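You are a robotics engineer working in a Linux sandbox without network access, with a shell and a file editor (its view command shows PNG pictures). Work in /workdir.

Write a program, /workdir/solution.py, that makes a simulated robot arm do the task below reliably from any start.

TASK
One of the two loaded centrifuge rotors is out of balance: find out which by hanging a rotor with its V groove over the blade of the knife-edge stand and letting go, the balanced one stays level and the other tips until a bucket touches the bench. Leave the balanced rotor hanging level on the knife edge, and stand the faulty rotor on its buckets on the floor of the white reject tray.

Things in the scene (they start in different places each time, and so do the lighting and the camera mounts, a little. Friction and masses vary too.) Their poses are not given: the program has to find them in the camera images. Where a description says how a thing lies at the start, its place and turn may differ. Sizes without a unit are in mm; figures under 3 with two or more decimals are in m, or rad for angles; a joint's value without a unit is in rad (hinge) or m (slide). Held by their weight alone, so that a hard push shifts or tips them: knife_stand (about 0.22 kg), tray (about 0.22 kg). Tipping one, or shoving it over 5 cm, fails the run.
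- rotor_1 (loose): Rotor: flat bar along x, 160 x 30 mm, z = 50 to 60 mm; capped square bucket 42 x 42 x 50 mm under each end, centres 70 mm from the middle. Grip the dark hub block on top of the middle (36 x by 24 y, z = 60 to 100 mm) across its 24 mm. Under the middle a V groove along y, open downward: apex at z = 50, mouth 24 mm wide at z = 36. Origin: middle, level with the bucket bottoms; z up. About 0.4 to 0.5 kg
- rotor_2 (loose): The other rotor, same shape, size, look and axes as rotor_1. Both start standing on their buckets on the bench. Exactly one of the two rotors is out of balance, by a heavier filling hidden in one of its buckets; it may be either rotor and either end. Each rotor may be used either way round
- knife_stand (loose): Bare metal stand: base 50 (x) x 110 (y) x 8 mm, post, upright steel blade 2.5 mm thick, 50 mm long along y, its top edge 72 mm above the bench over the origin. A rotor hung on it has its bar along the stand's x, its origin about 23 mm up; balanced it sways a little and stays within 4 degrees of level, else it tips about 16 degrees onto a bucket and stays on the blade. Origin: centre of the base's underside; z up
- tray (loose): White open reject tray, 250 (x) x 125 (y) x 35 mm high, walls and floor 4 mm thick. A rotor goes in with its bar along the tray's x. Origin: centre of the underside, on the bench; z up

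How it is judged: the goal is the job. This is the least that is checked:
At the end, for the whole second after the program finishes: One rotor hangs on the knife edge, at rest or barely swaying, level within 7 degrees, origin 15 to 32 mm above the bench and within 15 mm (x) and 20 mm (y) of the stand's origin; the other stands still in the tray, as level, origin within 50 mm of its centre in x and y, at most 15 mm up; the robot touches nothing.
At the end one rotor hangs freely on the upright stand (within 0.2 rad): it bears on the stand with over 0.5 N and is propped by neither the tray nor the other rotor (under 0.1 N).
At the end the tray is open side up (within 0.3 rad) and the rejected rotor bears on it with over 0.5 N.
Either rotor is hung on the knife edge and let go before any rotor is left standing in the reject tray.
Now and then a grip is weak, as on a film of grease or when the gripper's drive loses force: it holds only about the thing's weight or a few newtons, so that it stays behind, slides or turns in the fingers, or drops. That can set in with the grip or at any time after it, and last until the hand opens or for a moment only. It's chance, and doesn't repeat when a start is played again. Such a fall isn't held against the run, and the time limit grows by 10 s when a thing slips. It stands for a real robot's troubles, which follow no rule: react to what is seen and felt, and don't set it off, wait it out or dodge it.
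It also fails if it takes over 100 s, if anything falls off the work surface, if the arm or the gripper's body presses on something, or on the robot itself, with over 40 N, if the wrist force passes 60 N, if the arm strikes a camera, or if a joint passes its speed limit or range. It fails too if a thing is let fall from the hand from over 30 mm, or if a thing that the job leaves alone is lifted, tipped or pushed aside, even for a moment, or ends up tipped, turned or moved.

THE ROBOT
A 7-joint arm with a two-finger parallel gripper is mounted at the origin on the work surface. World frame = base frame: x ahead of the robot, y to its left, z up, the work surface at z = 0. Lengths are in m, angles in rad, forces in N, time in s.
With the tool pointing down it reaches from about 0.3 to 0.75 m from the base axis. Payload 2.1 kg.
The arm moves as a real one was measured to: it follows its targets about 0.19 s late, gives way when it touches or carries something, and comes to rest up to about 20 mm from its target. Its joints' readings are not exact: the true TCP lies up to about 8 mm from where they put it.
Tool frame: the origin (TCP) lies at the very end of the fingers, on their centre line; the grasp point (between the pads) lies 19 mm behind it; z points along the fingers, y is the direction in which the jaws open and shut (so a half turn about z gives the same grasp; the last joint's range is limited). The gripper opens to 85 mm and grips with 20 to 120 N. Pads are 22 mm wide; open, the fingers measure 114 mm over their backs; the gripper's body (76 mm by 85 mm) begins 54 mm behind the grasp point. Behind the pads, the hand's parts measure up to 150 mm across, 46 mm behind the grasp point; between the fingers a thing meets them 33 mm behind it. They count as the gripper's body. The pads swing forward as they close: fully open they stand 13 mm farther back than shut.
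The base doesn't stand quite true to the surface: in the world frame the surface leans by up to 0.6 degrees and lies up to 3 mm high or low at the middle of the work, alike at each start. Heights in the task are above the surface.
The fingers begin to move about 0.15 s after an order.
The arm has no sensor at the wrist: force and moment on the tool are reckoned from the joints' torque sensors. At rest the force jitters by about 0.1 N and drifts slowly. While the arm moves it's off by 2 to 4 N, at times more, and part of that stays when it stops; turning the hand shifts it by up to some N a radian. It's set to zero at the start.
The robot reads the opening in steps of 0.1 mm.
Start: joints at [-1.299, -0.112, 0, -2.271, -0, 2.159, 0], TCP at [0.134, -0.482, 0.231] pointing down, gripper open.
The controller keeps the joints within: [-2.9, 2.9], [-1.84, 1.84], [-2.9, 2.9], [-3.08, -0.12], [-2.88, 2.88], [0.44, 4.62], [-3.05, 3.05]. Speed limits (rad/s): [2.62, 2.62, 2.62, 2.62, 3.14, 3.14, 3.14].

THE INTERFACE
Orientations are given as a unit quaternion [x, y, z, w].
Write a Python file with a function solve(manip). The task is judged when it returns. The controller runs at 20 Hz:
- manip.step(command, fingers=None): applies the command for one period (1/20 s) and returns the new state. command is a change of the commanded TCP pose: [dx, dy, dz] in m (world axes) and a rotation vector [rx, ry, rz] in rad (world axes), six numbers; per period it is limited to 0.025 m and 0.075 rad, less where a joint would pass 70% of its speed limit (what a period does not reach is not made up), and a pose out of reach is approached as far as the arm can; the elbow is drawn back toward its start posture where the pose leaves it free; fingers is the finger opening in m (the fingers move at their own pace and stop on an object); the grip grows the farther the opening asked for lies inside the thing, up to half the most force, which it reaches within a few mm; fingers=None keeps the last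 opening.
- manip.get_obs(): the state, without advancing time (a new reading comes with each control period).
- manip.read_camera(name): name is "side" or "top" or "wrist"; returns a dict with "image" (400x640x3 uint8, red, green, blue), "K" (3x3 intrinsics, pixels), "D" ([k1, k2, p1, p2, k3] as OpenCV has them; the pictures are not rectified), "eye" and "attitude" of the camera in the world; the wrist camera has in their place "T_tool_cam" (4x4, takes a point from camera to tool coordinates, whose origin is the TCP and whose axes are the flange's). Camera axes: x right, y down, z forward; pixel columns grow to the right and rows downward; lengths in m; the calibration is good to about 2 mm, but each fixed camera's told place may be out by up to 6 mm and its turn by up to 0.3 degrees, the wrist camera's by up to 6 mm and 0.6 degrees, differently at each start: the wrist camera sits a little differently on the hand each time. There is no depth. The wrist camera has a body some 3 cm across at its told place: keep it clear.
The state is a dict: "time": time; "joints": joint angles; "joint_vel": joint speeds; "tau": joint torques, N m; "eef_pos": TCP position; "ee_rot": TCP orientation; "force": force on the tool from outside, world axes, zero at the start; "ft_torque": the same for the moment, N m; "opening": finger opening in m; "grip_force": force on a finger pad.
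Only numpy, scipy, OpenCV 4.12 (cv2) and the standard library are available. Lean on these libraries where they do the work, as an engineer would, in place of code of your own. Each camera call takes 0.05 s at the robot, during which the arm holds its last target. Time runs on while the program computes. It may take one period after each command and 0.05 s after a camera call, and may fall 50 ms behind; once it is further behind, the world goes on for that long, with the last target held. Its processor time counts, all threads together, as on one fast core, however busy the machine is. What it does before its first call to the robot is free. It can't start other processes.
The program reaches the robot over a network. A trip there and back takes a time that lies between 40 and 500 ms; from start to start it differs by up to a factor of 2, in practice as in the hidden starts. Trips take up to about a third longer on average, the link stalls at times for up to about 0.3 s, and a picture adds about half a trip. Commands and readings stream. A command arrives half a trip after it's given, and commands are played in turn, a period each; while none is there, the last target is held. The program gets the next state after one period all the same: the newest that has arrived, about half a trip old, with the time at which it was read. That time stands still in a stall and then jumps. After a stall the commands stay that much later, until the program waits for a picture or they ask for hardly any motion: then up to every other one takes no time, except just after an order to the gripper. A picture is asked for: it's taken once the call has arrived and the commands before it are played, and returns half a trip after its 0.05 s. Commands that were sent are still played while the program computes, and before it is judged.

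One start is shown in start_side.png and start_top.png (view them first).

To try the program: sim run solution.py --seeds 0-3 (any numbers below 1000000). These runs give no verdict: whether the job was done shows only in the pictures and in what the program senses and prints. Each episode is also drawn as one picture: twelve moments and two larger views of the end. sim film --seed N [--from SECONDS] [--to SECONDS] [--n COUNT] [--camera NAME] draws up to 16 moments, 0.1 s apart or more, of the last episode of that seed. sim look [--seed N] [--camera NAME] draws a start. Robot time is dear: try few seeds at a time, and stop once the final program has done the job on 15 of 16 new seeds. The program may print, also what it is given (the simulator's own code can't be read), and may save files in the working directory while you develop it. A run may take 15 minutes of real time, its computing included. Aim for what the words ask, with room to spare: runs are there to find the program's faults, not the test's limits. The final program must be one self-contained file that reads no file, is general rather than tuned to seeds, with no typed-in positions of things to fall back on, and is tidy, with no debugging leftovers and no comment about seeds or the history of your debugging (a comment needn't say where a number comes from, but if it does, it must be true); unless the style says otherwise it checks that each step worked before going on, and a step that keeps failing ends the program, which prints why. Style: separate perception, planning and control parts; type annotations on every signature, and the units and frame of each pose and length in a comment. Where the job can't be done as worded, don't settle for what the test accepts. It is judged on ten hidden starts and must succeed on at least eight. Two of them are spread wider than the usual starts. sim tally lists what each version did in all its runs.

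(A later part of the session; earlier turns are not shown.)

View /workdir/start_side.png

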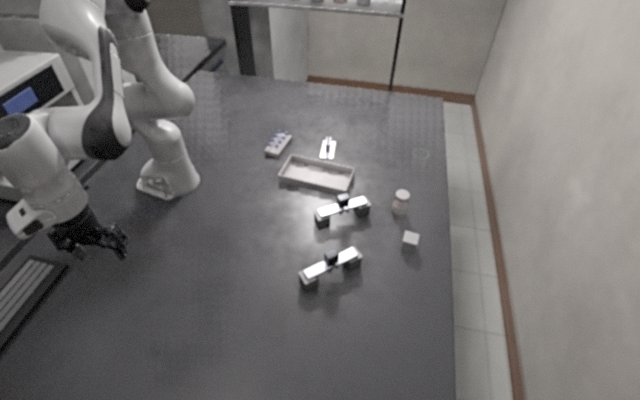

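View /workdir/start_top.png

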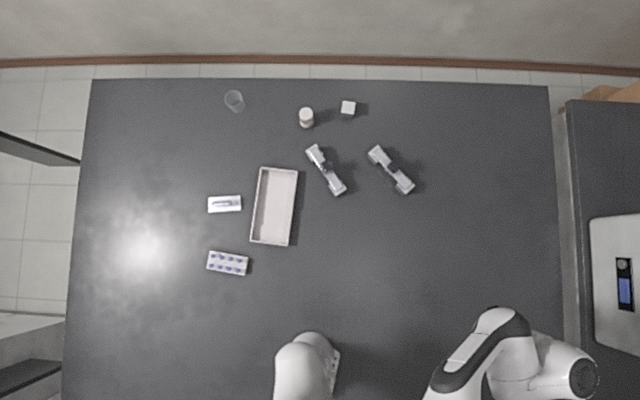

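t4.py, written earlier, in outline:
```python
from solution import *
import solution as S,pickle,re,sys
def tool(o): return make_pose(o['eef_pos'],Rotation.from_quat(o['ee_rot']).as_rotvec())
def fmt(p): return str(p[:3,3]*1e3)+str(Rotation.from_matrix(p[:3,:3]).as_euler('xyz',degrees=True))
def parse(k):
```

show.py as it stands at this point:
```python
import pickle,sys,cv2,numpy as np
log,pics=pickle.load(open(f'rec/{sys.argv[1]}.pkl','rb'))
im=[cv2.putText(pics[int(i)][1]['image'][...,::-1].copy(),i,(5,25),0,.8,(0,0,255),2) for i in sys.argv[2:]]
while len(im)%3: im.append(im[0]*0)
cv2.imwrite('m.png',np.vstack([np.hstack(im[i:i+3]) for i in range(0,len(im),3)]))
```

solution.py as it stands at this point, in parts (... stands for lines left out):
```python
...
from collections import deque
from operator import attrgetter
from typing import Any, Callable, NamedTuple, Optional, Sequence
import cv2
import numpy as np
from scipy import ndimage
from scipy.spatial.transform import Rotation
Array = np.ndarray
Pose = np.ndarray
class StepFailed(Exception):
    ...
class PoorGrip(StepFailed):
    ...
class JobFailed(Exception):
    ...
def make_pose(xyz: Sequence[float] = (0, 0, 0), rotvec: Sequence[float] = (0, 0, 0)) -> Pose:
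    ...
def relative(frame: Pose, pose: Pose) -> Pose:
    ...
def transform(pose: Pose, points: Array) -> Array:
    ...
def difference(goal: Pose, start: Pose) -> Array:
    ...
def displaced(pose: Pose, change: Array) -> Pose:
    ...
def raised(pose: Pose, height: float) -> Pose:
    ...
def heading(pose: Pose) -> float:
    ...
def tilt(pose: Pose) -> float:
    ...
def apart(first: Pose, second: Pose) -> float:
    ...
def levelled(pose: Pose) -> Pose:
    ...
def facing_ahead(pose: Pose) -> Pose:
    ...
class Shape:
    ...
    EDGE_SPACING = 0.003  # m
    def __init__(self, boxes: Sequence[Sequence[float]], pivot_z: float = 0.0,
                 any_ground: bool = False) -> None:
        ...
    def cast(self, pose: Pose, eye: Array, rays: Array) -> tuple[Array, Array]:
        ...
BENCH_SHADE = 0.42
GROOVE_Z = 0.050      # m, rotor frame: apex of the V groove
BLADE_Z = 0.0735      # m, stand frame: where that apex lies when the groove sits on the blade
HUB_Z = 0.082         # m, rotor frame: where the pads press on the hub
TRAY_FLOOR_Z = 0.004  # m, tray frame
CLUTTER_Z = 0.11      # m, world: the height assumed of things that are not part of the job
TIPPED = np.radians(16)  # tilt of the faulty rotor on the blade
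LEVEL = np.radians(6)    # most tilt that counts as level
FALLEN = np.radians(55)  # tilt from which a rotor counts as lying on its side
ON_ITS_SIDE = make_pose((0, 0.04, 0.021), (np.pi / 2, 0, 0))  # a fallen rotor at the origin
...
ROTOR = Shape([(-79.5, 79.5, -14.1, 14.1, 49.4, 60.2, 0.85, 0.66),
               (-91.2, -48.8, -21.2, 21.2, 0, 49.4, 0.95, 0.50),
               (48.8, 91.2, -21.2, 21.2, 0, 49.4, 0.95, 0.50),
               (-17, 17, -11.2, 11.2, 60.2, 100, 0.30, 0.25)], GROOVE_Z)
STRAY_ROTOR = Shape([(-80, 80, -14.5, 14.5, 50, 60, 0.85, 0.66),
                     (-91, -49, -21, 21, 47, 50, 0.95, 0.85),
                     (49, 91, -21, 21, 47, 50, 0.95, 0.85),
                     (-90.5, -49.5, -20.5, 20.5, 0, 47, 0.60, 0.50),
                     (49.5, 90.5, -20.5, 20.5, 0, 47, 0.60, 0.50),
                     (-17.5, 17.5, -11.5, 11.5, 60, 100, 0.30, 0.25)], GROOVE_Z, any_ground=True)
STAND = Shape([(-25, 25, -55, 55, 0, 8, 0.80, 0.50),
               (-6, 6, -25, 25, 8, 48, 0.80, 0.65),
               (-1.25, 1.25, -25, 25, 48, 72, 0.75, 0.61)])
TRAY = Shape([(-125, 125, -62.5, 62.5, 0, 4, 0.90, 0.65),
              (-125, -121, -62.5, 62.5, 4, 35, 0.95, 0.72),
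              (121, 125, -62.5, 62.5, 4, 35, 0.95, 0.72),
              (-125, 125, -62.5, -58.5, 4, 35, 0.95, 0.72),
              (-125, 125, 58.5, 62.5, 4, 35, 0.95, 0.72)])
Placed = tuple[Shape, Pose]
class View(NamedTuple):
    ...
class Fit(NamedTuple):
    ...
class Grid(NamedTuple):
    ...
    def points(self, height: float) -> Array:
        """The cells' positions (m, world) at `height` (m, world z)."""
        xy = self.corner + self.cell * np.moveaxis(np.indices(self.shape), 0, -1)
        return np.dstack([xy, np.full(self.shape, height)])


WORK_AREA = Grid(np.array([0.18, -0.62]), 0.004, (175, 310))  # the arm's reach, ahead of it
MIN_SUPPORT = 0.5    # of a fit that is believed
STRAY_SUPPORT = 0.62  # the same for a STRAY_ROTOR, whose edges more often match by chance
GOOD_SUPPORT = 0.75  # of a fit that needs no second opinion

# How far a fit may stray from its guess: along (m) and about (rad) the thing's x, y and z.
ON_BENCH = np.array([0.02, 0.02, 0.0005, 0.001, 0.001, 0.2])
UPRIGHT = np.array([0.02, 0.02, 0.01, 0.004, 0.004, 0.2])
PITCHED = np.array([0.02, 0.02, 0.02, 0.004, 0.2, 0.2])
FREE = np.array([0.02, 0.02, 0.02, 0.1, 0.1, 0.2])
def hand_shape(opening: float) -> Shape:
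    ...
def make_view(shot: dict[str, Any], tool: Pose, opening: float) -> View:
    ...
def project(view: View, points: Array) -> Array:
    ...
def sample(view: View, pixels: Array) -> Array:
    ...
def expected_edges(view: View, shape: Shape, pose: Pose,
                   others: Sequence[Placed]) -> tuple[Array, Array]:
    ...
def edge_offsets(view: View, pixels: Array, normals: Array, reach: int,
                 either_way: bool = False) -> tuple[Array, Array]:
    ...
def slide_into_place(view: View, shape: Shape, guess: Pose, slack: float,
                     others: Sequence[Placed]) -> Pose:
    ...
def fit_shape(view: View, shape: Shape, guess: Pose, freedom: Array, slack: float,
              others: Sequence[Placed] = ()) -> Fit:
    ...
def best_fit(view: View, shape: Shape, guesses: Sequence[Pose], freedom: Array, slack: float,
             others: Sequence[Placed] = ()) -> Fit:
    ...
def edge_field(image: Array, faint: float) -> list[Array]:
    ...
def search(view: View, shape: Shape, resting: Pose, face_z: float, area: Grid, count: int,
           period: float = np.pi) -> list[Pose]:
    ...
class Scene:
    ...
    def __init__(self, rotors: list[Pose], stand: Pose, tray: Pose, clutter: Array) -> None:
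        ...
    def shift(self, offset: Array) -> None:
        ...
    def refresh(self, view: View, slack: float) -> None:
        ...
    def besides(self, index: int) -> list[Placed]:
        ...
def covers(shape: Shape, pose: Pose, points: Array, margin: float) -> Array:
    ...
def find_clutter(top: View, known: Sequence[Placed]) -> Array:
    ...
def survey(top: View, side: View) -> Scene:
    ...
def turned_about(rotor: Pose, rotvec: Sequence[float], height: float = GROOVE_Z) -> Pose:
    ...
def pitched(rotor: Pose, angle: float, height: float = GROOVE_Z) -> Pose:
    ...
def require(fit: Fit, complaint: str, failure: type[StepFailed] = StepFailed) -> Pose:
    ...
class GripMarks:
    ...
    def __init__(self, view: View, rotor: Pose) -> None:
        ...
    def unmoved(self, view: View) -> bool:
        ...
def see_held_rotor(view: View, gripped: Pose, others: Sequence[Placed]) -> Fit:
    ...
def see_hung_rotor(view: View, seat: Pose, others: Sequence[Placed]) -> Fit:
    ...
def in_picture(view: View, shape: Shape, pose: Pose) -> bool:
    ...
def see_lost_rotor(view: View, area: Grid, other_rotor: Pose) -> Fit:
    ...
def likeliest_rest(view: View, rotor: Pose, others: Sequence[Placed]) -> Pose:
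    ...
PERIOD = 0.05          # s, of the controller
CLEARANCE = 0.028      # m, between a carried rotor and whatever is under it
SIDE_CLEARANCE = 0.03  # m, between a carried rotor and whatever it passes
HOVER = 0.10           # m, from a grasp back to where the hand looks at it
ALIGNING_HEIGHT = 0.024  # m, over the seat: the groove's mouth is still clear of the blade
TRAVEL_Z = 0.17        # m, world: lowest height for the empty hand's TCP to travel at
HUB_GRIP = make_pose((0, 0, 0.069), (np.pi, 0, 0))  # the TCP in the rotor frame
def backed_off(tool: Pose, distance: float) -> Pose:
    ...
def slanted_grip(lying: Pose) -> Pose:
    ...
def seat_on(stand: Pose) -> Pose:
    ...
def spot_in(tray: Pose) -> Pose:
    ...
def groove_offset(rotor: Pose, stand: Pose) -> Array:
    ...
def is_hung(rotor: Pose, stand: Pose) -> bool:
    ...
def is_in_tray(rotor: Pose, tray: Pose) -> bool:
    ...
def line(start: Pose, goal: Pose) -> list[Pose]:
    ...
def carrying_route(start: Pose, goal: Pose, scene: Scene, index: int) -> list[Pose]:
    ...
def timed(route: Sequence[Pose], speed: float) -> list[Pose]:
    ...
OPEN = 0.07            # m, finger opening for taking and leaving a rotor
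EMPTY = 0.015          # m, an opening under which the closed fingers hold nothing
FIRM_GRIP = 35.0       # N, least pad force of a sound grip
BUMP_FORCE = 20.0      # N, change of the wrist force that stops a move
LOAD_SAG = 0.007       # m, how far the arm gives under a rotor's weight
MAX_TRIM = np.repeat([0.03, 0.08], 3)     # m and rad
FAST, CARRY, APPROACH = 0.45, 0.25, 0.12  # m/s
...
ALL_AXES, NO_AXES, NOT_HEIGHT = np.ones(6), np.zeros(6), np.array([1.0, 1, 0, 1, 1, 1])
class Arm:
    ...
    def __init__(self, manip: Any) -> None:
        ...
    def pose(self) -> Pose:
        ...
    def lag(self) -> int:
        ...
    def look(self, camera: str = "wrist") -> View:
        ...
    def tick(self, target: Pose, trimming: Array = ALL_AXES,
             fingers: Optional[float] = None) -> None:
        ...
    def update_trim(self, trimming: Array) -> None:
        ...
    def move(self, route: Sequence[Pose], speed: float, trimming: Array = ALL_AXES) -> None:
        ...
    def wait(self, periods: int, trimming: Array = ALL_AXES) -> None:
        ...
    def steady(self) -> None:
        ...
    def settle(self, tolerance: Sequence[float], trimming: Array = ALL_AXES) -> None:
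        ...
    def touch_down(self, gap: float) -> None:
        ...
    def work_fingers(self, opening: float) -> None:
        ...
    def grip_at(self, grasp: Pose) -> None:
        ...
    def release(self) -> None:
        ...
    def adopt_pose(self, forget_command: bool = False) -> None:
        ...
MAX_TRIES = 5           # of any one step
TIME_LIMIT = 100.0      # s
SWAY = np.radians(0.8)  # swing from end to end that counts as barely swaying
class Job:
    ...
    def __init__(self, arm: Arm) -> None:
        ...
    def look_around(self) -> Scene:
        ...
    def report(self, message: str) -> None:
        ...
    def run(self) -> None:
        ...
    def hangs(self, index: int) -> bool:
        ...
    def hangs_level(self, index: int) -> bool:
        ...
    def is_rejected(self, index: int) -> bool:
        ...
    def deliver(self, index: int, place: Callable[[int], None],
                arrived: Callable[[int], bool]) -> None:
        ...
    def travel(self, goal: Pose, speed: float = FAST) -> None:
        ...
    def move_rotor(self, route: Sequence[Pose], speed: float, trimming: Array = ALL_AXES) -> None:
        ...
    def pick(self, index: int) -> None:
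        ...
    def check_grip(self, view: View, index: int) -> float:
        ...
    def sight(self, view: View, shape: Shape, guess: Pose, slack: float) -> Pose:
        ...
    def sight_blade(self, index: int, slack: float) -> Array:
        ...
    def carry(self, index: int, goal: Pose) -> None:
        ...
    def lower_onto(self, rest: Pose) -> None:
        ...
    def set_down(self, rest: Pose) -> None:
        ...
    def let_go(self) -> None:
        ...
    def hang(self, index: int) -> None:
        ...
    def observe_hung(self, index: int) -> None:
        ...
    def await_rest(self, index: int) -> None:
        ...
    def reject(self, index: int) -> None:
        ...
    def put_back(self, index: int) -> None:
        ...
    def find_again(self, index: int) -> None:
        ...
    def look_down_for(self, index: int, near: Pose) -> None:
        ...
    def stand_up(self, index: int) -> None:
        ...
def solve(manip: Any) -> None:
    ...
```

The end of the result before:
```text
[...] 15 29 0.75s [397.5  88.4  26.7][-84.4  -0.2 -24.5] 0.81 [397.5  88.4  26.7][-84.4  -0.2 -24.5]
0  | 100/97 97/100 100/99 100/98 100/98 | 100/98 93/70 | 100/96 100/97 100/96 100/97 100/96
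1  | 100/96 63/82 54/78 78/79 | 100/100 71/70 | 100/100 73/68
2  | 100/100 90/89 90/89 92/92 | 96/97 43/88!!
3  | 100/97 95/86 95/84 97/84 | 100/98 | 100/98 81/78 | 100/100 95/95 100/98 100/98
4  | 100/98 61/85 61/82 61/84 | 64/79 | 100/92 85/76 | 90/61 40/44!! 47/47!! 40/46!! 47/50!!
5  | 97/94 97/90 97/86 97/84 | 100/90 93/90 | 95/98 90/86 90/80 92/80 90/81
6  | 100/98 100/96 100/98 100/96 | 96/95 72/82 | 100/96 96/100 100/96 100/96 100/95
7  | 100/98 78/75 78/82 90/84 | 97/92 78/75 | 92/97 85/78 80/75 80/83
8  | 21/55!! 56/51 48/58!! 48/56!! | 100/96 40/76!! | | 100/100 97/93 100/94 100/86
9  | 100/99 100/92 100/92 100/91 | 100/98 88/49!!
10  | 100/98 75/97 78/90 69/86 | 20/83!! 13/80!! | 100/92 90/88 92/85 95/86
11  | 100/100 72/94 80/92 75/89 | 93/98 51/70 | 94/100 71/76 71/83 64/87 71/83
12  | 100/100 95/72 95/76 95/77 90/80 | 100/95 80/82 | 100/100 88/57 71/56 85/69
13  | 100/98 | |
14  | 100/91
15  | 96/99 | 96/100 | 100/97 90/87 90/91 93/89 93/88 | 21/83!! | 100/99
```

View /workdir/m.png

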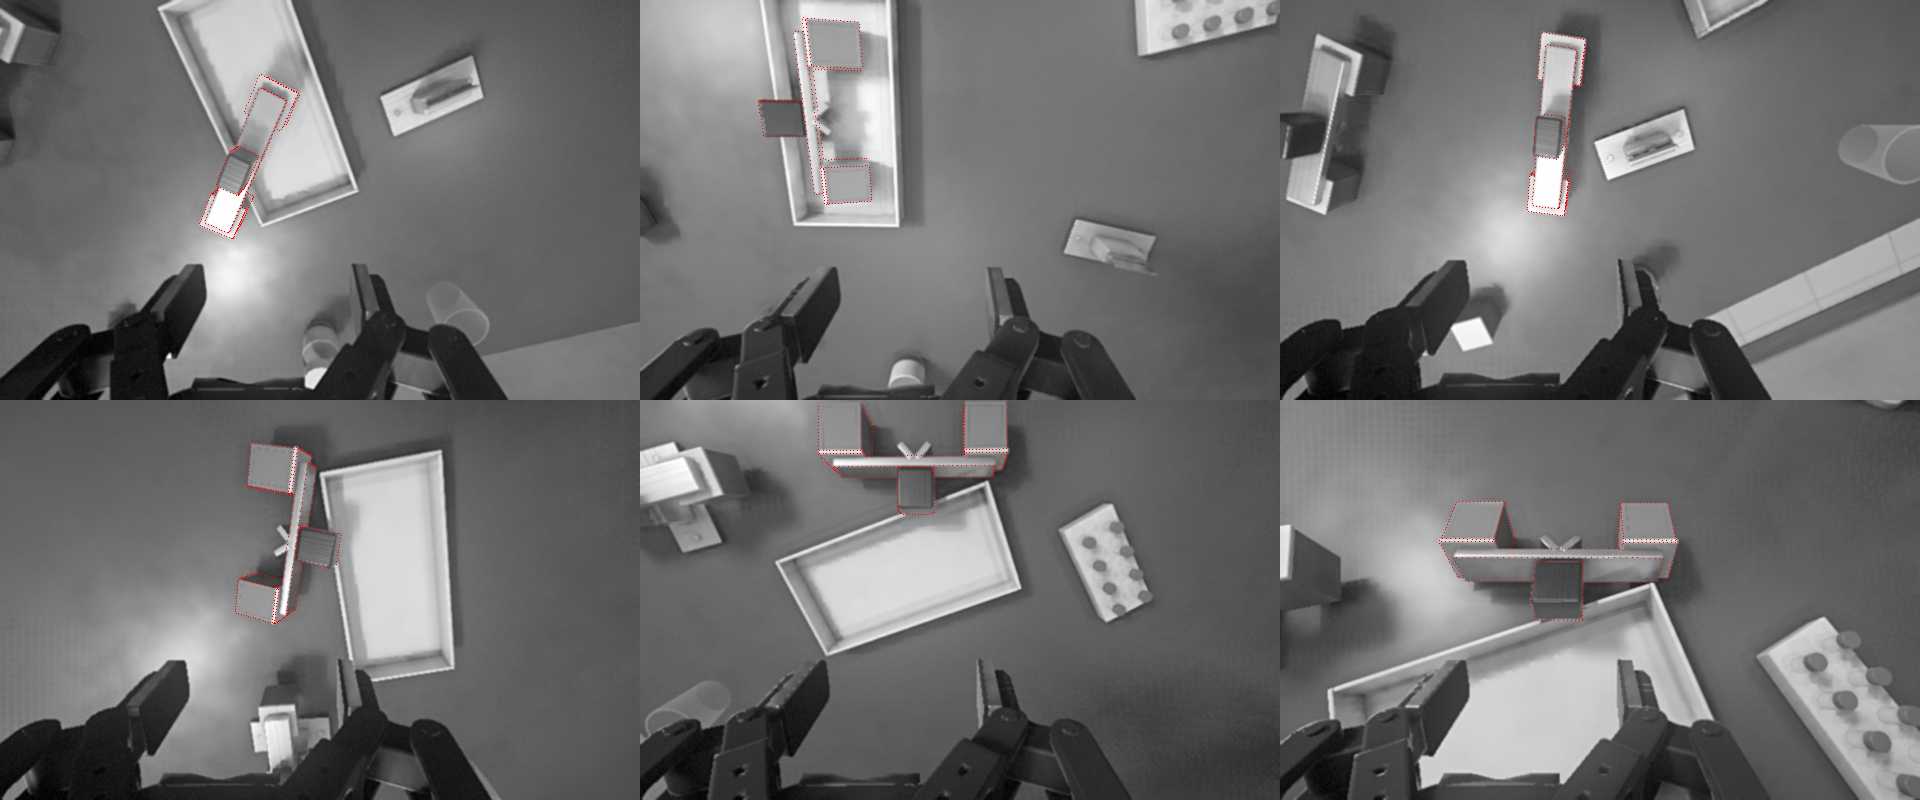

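```bash
cd /workdir; sed -i 's/STRAY_SUPPORT = 0.62/STRAY_SUPPORT = 0.68/' solution.py; (cat solution.py harness.py inj.py; echo "PLAN={1:(.4,.04,5)}") > dev.py; sim run dev.py --seeds 14-16 | grep -v groove
```

```text
seed 14: ran (84.93 s, 2.46 s of it while the program computed)
  peaks (forces smoothed over 0.04 s; joint_speed as a share of its limit): {'wrist_N': 6.18, 'joint_speed': 0.7}
  printed:
    inject (0.4, 0.04, 5) 9.4
    [ 10.3 s] the rotor slipped out of the fingers
    [ 49.7 s] the first rotor hangs 14.8 degrees from level
    [ 83.5 s] done: the balanced rotor hangs level and the faulty one is in the tray
    rec 18 weakest [(0.8, 'pick'), (0.81, 'reject'), (0.83, 'sight')]
    sway ptp [0.7] mean 0.6 weak ticks [10.3]
seed 15: ran (47.41 s, 1.96 s of it while the program computed)
  peaks (forces smoothed over 0.04 s; joint_speed as a share of its limit): {'wrist_N': 5.69, 'joint_speed': 0.48}
  printed:
    inject (0.4, 0.04, 5) 10.8
    [ 11.7 s] the rotor slipped out of the fingers
    [ 19.8 s] the arm cannot reach the place
    [ 31.1 s] the arm cannot reach the place
    [ 38.6 s] the arm cannot reach the place
    [ 45.9 s] the arm cannot reach the place
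    Giving up: 5 tries to move a rotor failed; the last time, the arm cannot reach the place
    rec 16 weakest [(0.8, 'pick'), (0.95, 'pick')]
    sway ptp None mean 99.0 weak ticks [11.6]
seed 16: ran (55.53 s, 2.2 s of it while the program computed)
  peaks (forces smoothed over 0.04 s; joint_speed as a share of its limit): {'wrist_N': 6.51, 'joint_speed': 0.38}
  printed:
    inject (0.4, 0.04, 5) 10.4
    [ 11.3 s] the rotor slipped out of the fingers
    [ 31.9 s] the first rotor hangs 0.9 degrees from level
    [ 54.1 s] done: the balanced rotor hangs level and the faulty one is in the tray
    rec 17 weakest [(0.78, 'pick'), (0.84, 'pick'), (0.86, 'pick')]
    sway ptp [0.3] mean 0.8 weak ticks [7.2]
seed 14 drawn, picture: /workdir/pics/film_32_14.png
seed 15 drawn, picture: /workdir/pics/film_32_15.png
seed 16 drawn, picture: /workdir/pics/film_32_16.png
3 run
```

```bash
cd /workdir; awk '$1<42' rec/18.txt | cut -c1-100; cat rec/16.txt | cut -c1-100; python3 - <<'E'
from t4 import *
log,pics=pickle.load(open('rec/16.pkl','rb'))
for t,tr,f,o in [l for l in log if 10.5<l[3]['time']<24][::8]: print('%.1f'%o['time'],fmt(t),fmt(tool(o)),tr*1e3,o['joints'])
E
python3 show.py 16 5 6 7
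```

View /workdir/m.png

```text
  4.3 travel 4.0s err [4.3 0.7 1.4][ 0.4  0.5 -0.2] F [0.5 0.6 0.6] lag 6
  4.5   pic 2 pick [ 579.6 -124.4    1.4][ -0.1  -0.1 -50.5] sup 0.99
  6.3 settle 0.4s err [ 0.5 -1.1 -1.5][-0.2 -0.4  0.3] F [-1.1  0.9  0.4] lag 6
  6.9 grip_at 2.4s err [ 2.8 -0.4 -1.1][-0.5  0.3 -0.1] F [-2.6  1.2  2.7] lag 6
  7.1   pic 3 pick [ 579.3 -124.2    0.8][ -0.1  -0.1 -50.8] sup 0.89
  8.1 pick 7.8s err [ 2.4 -1.4  4.4][ 0.2  0.8 -0.1] F [ 0.9  1.5 -4.9] lag 6
 11.1 release 0.8s err [ 2.4 -4.  -9. ][1.  1.1 0.3] F [-0.1  1.1 -2. ] lag 6
 13.0 travel 1.9s err [ 1.  -0.7 -5.9][-0.1  0.2 -0.1] F [-0.2  1.5 -0.9] lag 6
 13.3 find_again 2.9s err [ 0.7 -0.8 -3.6][-0.1 -0.1 -0.1] F [-0.3  2.  -0.9] lag 6
 13.3   groove [  18.6 -207.3  -33. ] tilt 75.5 F [-0.3  2.  -0.9]
 16.1 travel 2.8s err [-4.1  3.8 -3.9][0.1 1.  0.3] F [ 0.1  1.5 -1.4] lag 6
 19.9 settle 2.3s err [-3.6 -1.6 -1.7][0.  0.2 0.1] F [-0.   0.6 -1.3] lag 6
 20.6 grip_at 4.5s err [ 1.3 -0.4 -0. ][-0.1  0.3  0.2] F [ 0.5  1.4 -0.3] lag 6
 25.4 carry 1.8s err [-3.2 -5.9 -5.8][-0.6  0.9  0.1] F [-0.9  0.8 -5.6] lag 6
 27.4 settle 0.4s err [-1.4 -3.4 -0.7][ 0.4 -0.1  0.2] F [ 3.   1.9 -3.6] lag 6
 29.7 lower_onto 2.2s err [11.8  2.5 -9.2][-0.4  0.6 -0.5] F [0.1 2.4 1.6] lag 6
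 30.3 release 0.6s err [11.1  3.3 -6.9][-0.4  0.9 -0.4] F [0.6 3.5 0.2] lag 6
 31.9 let_go 2.2s err [ 1.7 12.  -1. ][-1.1  0.1 -0.8] F [ 0.8  2.7 -2. ] lag 6
 31.9 stand_up 18.6s err [ 1.7 12.  -1. ][-1.1  0.1 -0.8] F [ 0.8  2.7 -2. ] lag 6
 35.5 travel 3.5s err [2.2 0.1 1. ][-0.2  0.3 -0.1] F [-0.1 -1.3  0. ] lag 6
 35.7   pic 6 pick [ 592.5 -103.4    1.1][ -0.   -0.1 -43.7] sup 0.80
 37.6 settle 0.4s err [-0.4  0.1 -1.2][-0.2 -0.3 -0.1] F [-1.3 -0.4 -2. ] lag 6
 38.2 grip_at 2.5s err [ 0.9 -0.3 -1.5][-0.2 -0.   0.1] F [ 0.6  1.8 -0.3] lag 6
 38.4   pic 7 pick [ 591.6 -102.7    1.2][ -0.   -0.1 -44.3] sup 0.88
 39.4 pick 7.5s err [ 2.9 -2.1  4.5][0.2 0.6 0.2] F [ 0.3 -0.2 -5.3] lag 6
  4.7 travel 4.3s err [5.9 1.  0.6][-0.5  0.8 -0.5] F [-1.4  0.6  0.2] lag 6
  5.1   pic 2 pick [ 627.3 -161.2    4.3][ -0.   -0.1 -62.1] sup 0.95
  7.0 settle 0.5s err [ 0.1 -0.6 -1.8][-0.4 -0.2  0.2] F [-1.1  0.7  2.3] lag 7
  7.8 grip_at 2.7s err [ 1.  -3.3 -2.1][ 0.1 -0.   0.1] F [-1.   0.5  5.5] lag 7
  8.3   pic 3 pick [ 623.7 -161.6    2.8][ -0.   -0.1 -61.8] sup 0.80
  9.6 pick 9.2s err [ 0.1 -0.6  6.6][0.2 0.3 0.1] F [-1.8  0.7 -3.6] lag 8
 12.5 release 0.8s err [ -2.4  -3.9 -11.7][1.4 1.  0.5] F [-4.5 -0.7  1.4] lag 8
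 14.3 travel 1.7s err [ 3.5 -0.5 -6.1][-0.   0.4 -0. ] F [-4.4 -1.4  2. ] lag 8
 14.7 find_again 3.0s err [ 1.9 -2.1 -5.1][-0.   0.2 -0.2] F [-3.6  0.1  2.2] lag 9
 14.7   groove [  0.9 -52.6 -41.8] tilt 74.2 F [-3.6  0.1  2.2]
 19.9 release 0.1s err [-0.2  0.   0.1][ 0. -0.  0.] F [-4.1 -1.8  2.1] lag 9
 31.2 release 0.1s err [ 0.1 -0.2 -0.2][ 0.1  0.  -0. ] F [-1.7  1.6  2.1] lag 9
 38.6 release 0.0s err [0.  0.6 0.2][ 0. -0. -0.] F [-2.5  0.4  3.2] lag 9
10.5 [ 629.4 -134.   214.7][-179.9    0.   -56.3] [ 632.7 -161.9  169.3][179.9  -0.  -62.4] [-2.9  3.3 12.9 13.  -3.6  7.7] [-0.3  0.4  0.1 -1.8 -0.   2.2  0.9]
10.9 [631.8 -73.4 214.7][-179.9    0.   -42.2] [ 635.6 -127.1  222.4][-179.6   -0.5  -54.1] [-2.9  3.3 12.9 13.  -3.6  7.7] [-0.3  0.3  0.1 -1.7 -0.   2.1  0.8]
11.3 [647.3 -16.5 204.9][-179.9    0.   -28.2] [638.6 -73.  219.7][-179.5    0.3  -43.5] [-2.9  3.3 12.9 13.  -3.6  7.7] [-0.2  0.3  0.1 -1.7 -0.   2.1  0.7]
11.7 [670.4  29.2 203.7][-179.9    0.   -16.2] [643.  -22.2 223. ][-178.8    0.2  -31.3] [-2.9  3.3 12.9 13.  -3.6  7.7] [-0.2  0.3  0.1 -1.7 -0.   2.1  0.5]
12.2 [670.4  29.2 203.7][-179.9    0.   -16.2] [663.4  33.2 207.5][-178.6   -0.4  -17.8] [-2.9  3.3 12.9 13.  -3.6  7.7] [-0.1  0.4  0.2 -1.7 -0.   2.1  0.4]
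12.5 [670.4  29.2 203.7][-179.9    0.   -16.2] [669.2  33.6 215.4][-178.5   -1.   -16.6] [-2.9  3.3 12.9 13.  -3.6  7.7] [-0.1  0.4  0.2 -1.7 -0.   2.1  0.4]
12.9 [666.3  -4.7 215.8][-179.9    0.   -16.2] [669.1  32.2 214.5][-178.9   -1.   -16.5] [-2.4  2.6  8.8  9.5  5.   9.6] [-0.1  0.4  0.1 -1.7 -0.   2.1  0.4]
13.3 [655.5 -94.4 248. ][-180.     0.   -16.2] [668.4  14.1 215.7][-179.8   -0.8  -16.1] [-2.7  3.2 10.6 11.5  4.2  8.8] [-0.1  0.4  0.1 -1.6 -0.   2.1  0.3]
13.7 [655.2 -97.3 249. ][180.    0.  -16.2] [661.2 -95.3 248.2][179.7  -0.5 -16.5] [-3.9  3.2 10.6 15.8  6.  10.4] [-0.2  0.4  0.  -1.6 -0.   2.   0.2]
14.2 [655.2 -97.3 249. ][180.    0.  -16.2] [659.4 -99.1 255.4][179.9  -0.6 -16.2] [-6.4  6.2  5.6 17.  14.  11.2] [-0.2  0.4  0.  -1.6 -0.   2.   0.1]
15.5 [656.3 -95.  247.7][179.8   0.5 -15.1] [657.2 -95.8 253.6][180.   -0.1 -16. ] [-6.7  4.5  4.1 16.2 12.4  9.3] [-0.2  0.4  0.  -1.6 -0.   2.   0.1]
15.9 [674.4 -56.7 225.7][177.    8.5   1.8] [652.5 -89.7 249. ][179.8   1.4 -13. ] [-6.1  3.8  3.4 15.5 11.1  3.1] [-0.2  0.4  0.  -1.6 -0.   1.9  0.1]
16.3 [698.1  -6.7 197. ][177.2  19.6  24.2] [663.9 -39.5 226.2][177.9  10.6   6.2] [-6.1  4.1  4.3 15.5 11.2  6.1] [-0.1  0.6  0.1 -1.3 -0.1  1.7 -0.1]
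16.7 [720.5  40.3 168. ][-178.3   29.2   47.2] [670.5   4.6 187.2][-179.8   22.8   26.2] [-6.1  4.1  4.3 15.5 11.2  6.1] [ 0.   0.9  0.1 -0.9 -0.2  1.4 -0.4]
17.1 [720.5  40.3 127.2][-178.3   29.2   47.2] [689.1  30.9 152.7][-179.3   26.3   41.6] [-6.1  4.1  4.3 15.5 11.2  6.1] [ 0.2  1.1 -0.1 -0.6 -0.2  1.3 -0.6]
17.5 [720.5  40.3 127.2][-178.3   29.2   47.2] [689.4  33.8 130.3][-179.3   26.9   42.7] [ 2.9  7.   4.3  4.6 34.9 30.1] [ 0.2  1.1 -0.1 -0.6 -0.2  1.4 -0.6]
17.9 [690.5  32.4 135.4][-179.2   26.8   43. ] [693.2  32.7 130.4][-179.    26.6   43.6] [ -7.2  -3.2   1.2   5.5 -16.2 -20. ] [ 0.2  1.2 -0.1 -0.5 -0.1  1.3 -0.7]
18.3 [696.   33.8 170. ][-179.1   27.2   43.8] [693.8  40.5 132. ][-179.1   26.4   44.3] [ -8.1  -8.2   2.8   1.7 -17.7 -31.6] [ 0.2  1.2 -0.1 -0.4 -0.1  1.3 -0.7]
18.7 [720.5  40.3 148.3][-178.3   29.2   47.2] [695.4  34.  162.5][-180.    26.4   45.4] [ -8.7  -8.2   2.3   2.3  -5.6 -40.4] [ 0.2  1.2 -0.2 -0.4 -0.1  1.2 -0.7]
19.1 [720.5  40.3 127.2][-178.3   29.2   47.2] [690.4  37.6 135.5][-179.    28.7   48. ] [ -0.3  -7.2   4.5   3.3 -10.  -42.9] [ 0.3  1.2 -0.3 -0.5 -0.1  1.3 -0.7]
19.5 [720.5  40.3 127.2][-178.3   29.2   47.2] [692.3  36.7 121.6][-178.9   28.7   48.2] [  5.7  -4.3   9.5   3.8  -1.5 -56. ] [ 0.3  1.2 -0.3 -0.5 -0.1  1.3 -0.7]
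19.9 [692.7  37.8 125.1][-178.8   28.3   48. ] [692.5  37.4 124.9][-178.8   28.3   48. ] [0. 0. 0. 0. 0. 0.] [ 0.3  1.2 -0.3 -0.5 -0.1  1.3 -0.7]
20.3 [689.7  29.8 175.5][-178.9   26.3   48. ] [691.9  35.5 123.7][-178.7   28.4   47.7] [ 0.6  1.2  1.1 -0.8 -2.1  4.2] [ 0.3  1.2 -0.3 -0.5 -0.   1.3 -0.7]
20.7 [655.3 -61.2 238.2][-179.8    3.9   48. ] [688.1  34.6 168.3][-179.2   27.8   46.8] [ 0.6  1.2  0.5  0.6 -1.   4.3] [ 0.2  1.2 -0.3 -0.4 -0.   1.2 -0.7]
21.1 [649.3 -76.9 249. ][180.   0.  48.] [718.1 -54.9 242.6][-176.9   11.1   46.5] [ 0.6  1.2  0.5  0.6 -1.   4.3] [-0.   1.2 -0.2 -0.1  0.1  1.2 -0.9]
21.5 [649.3 -76.9 249. ][180.   0.  48.] [721.4 -58.1 252.7][-176.2    8.3   47.2] [ -8.4  -5.2  -1.7  23.  -25.   20.1] [-0.   1.2 -0.2 -0.1  0.1  1.2 -0.9]
21.9 [649.3 -76.9 249. ][180.   0.  48.] [725.  -61.1 253.2][-176.4    7.4   47.7] [-14.4 -11.9  -3.5  39.  -41.   19.2] [-0.   1.2 -0.2 -0.1  0.1  1.2 -0.9]
22.3 [649.3 -76.9 249. ][180.   0.  48.] [726.9 -70.4 253.3][-176.     6.1   47.7] [-20.4 -12.6  -5.2  52.6 -57.   23.6] [-0.1  1.2 -0.2 -0.1  0.1  1.2 -0.9]
22.7 [711.  -71.7 252.4][-176.8    4.9   47.7] [732.1 -70.9 253.7][-176.5    5.1   47.9] [  4.6   2.7   1.6 -18.9  21.3  -5.7] [-0.1  1.2 -0.2 -0.1  0.2  1.2 -0.9]
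23.1 [665.2 -75.6 249.9][-179.2    1.2   47.9] [732.8 -71.1 256.4][-176.4    4.5   47.9] [  0.5   2.7   0.3 -20.5  22.3  -6.4] [-0.1  1.2 -0.2 -0.1  0.2  1.2 -0.9]
23.5 [649.3 -76.9 249. ][180.   0.  48.] [733.3 -80.  270. ][-176.2    2.4   48.1] [ -8.1   4.4  -8.3 -30.   18.4  -7. ] [-0.1  1.2 -0.2 -0.1  0.2  1.2 -1. ]
23.9 [649.3 -76.9 249. ][180.   0.  48.] [733.3 -82.9 273.3][-176.3    2.    48.2] [-11.8   6.9 -12.1 -34.1  -1.6  -7.6] [-0.1  1.2 -0.2 -0.1  0.2  1.2 -1. ]
Traceback (most recent call last):
  File "/workdir/show.py", line 3, in <module>
    im=[cv2.putText(pics[int(i)][1]['image'][...,::-1].copy(),i,(5,25),0,.8,(0,0,255),2) for i in sys.argv[2:]]
                    ~~~~^^^^^^^^
IndexError: list index out of range
```

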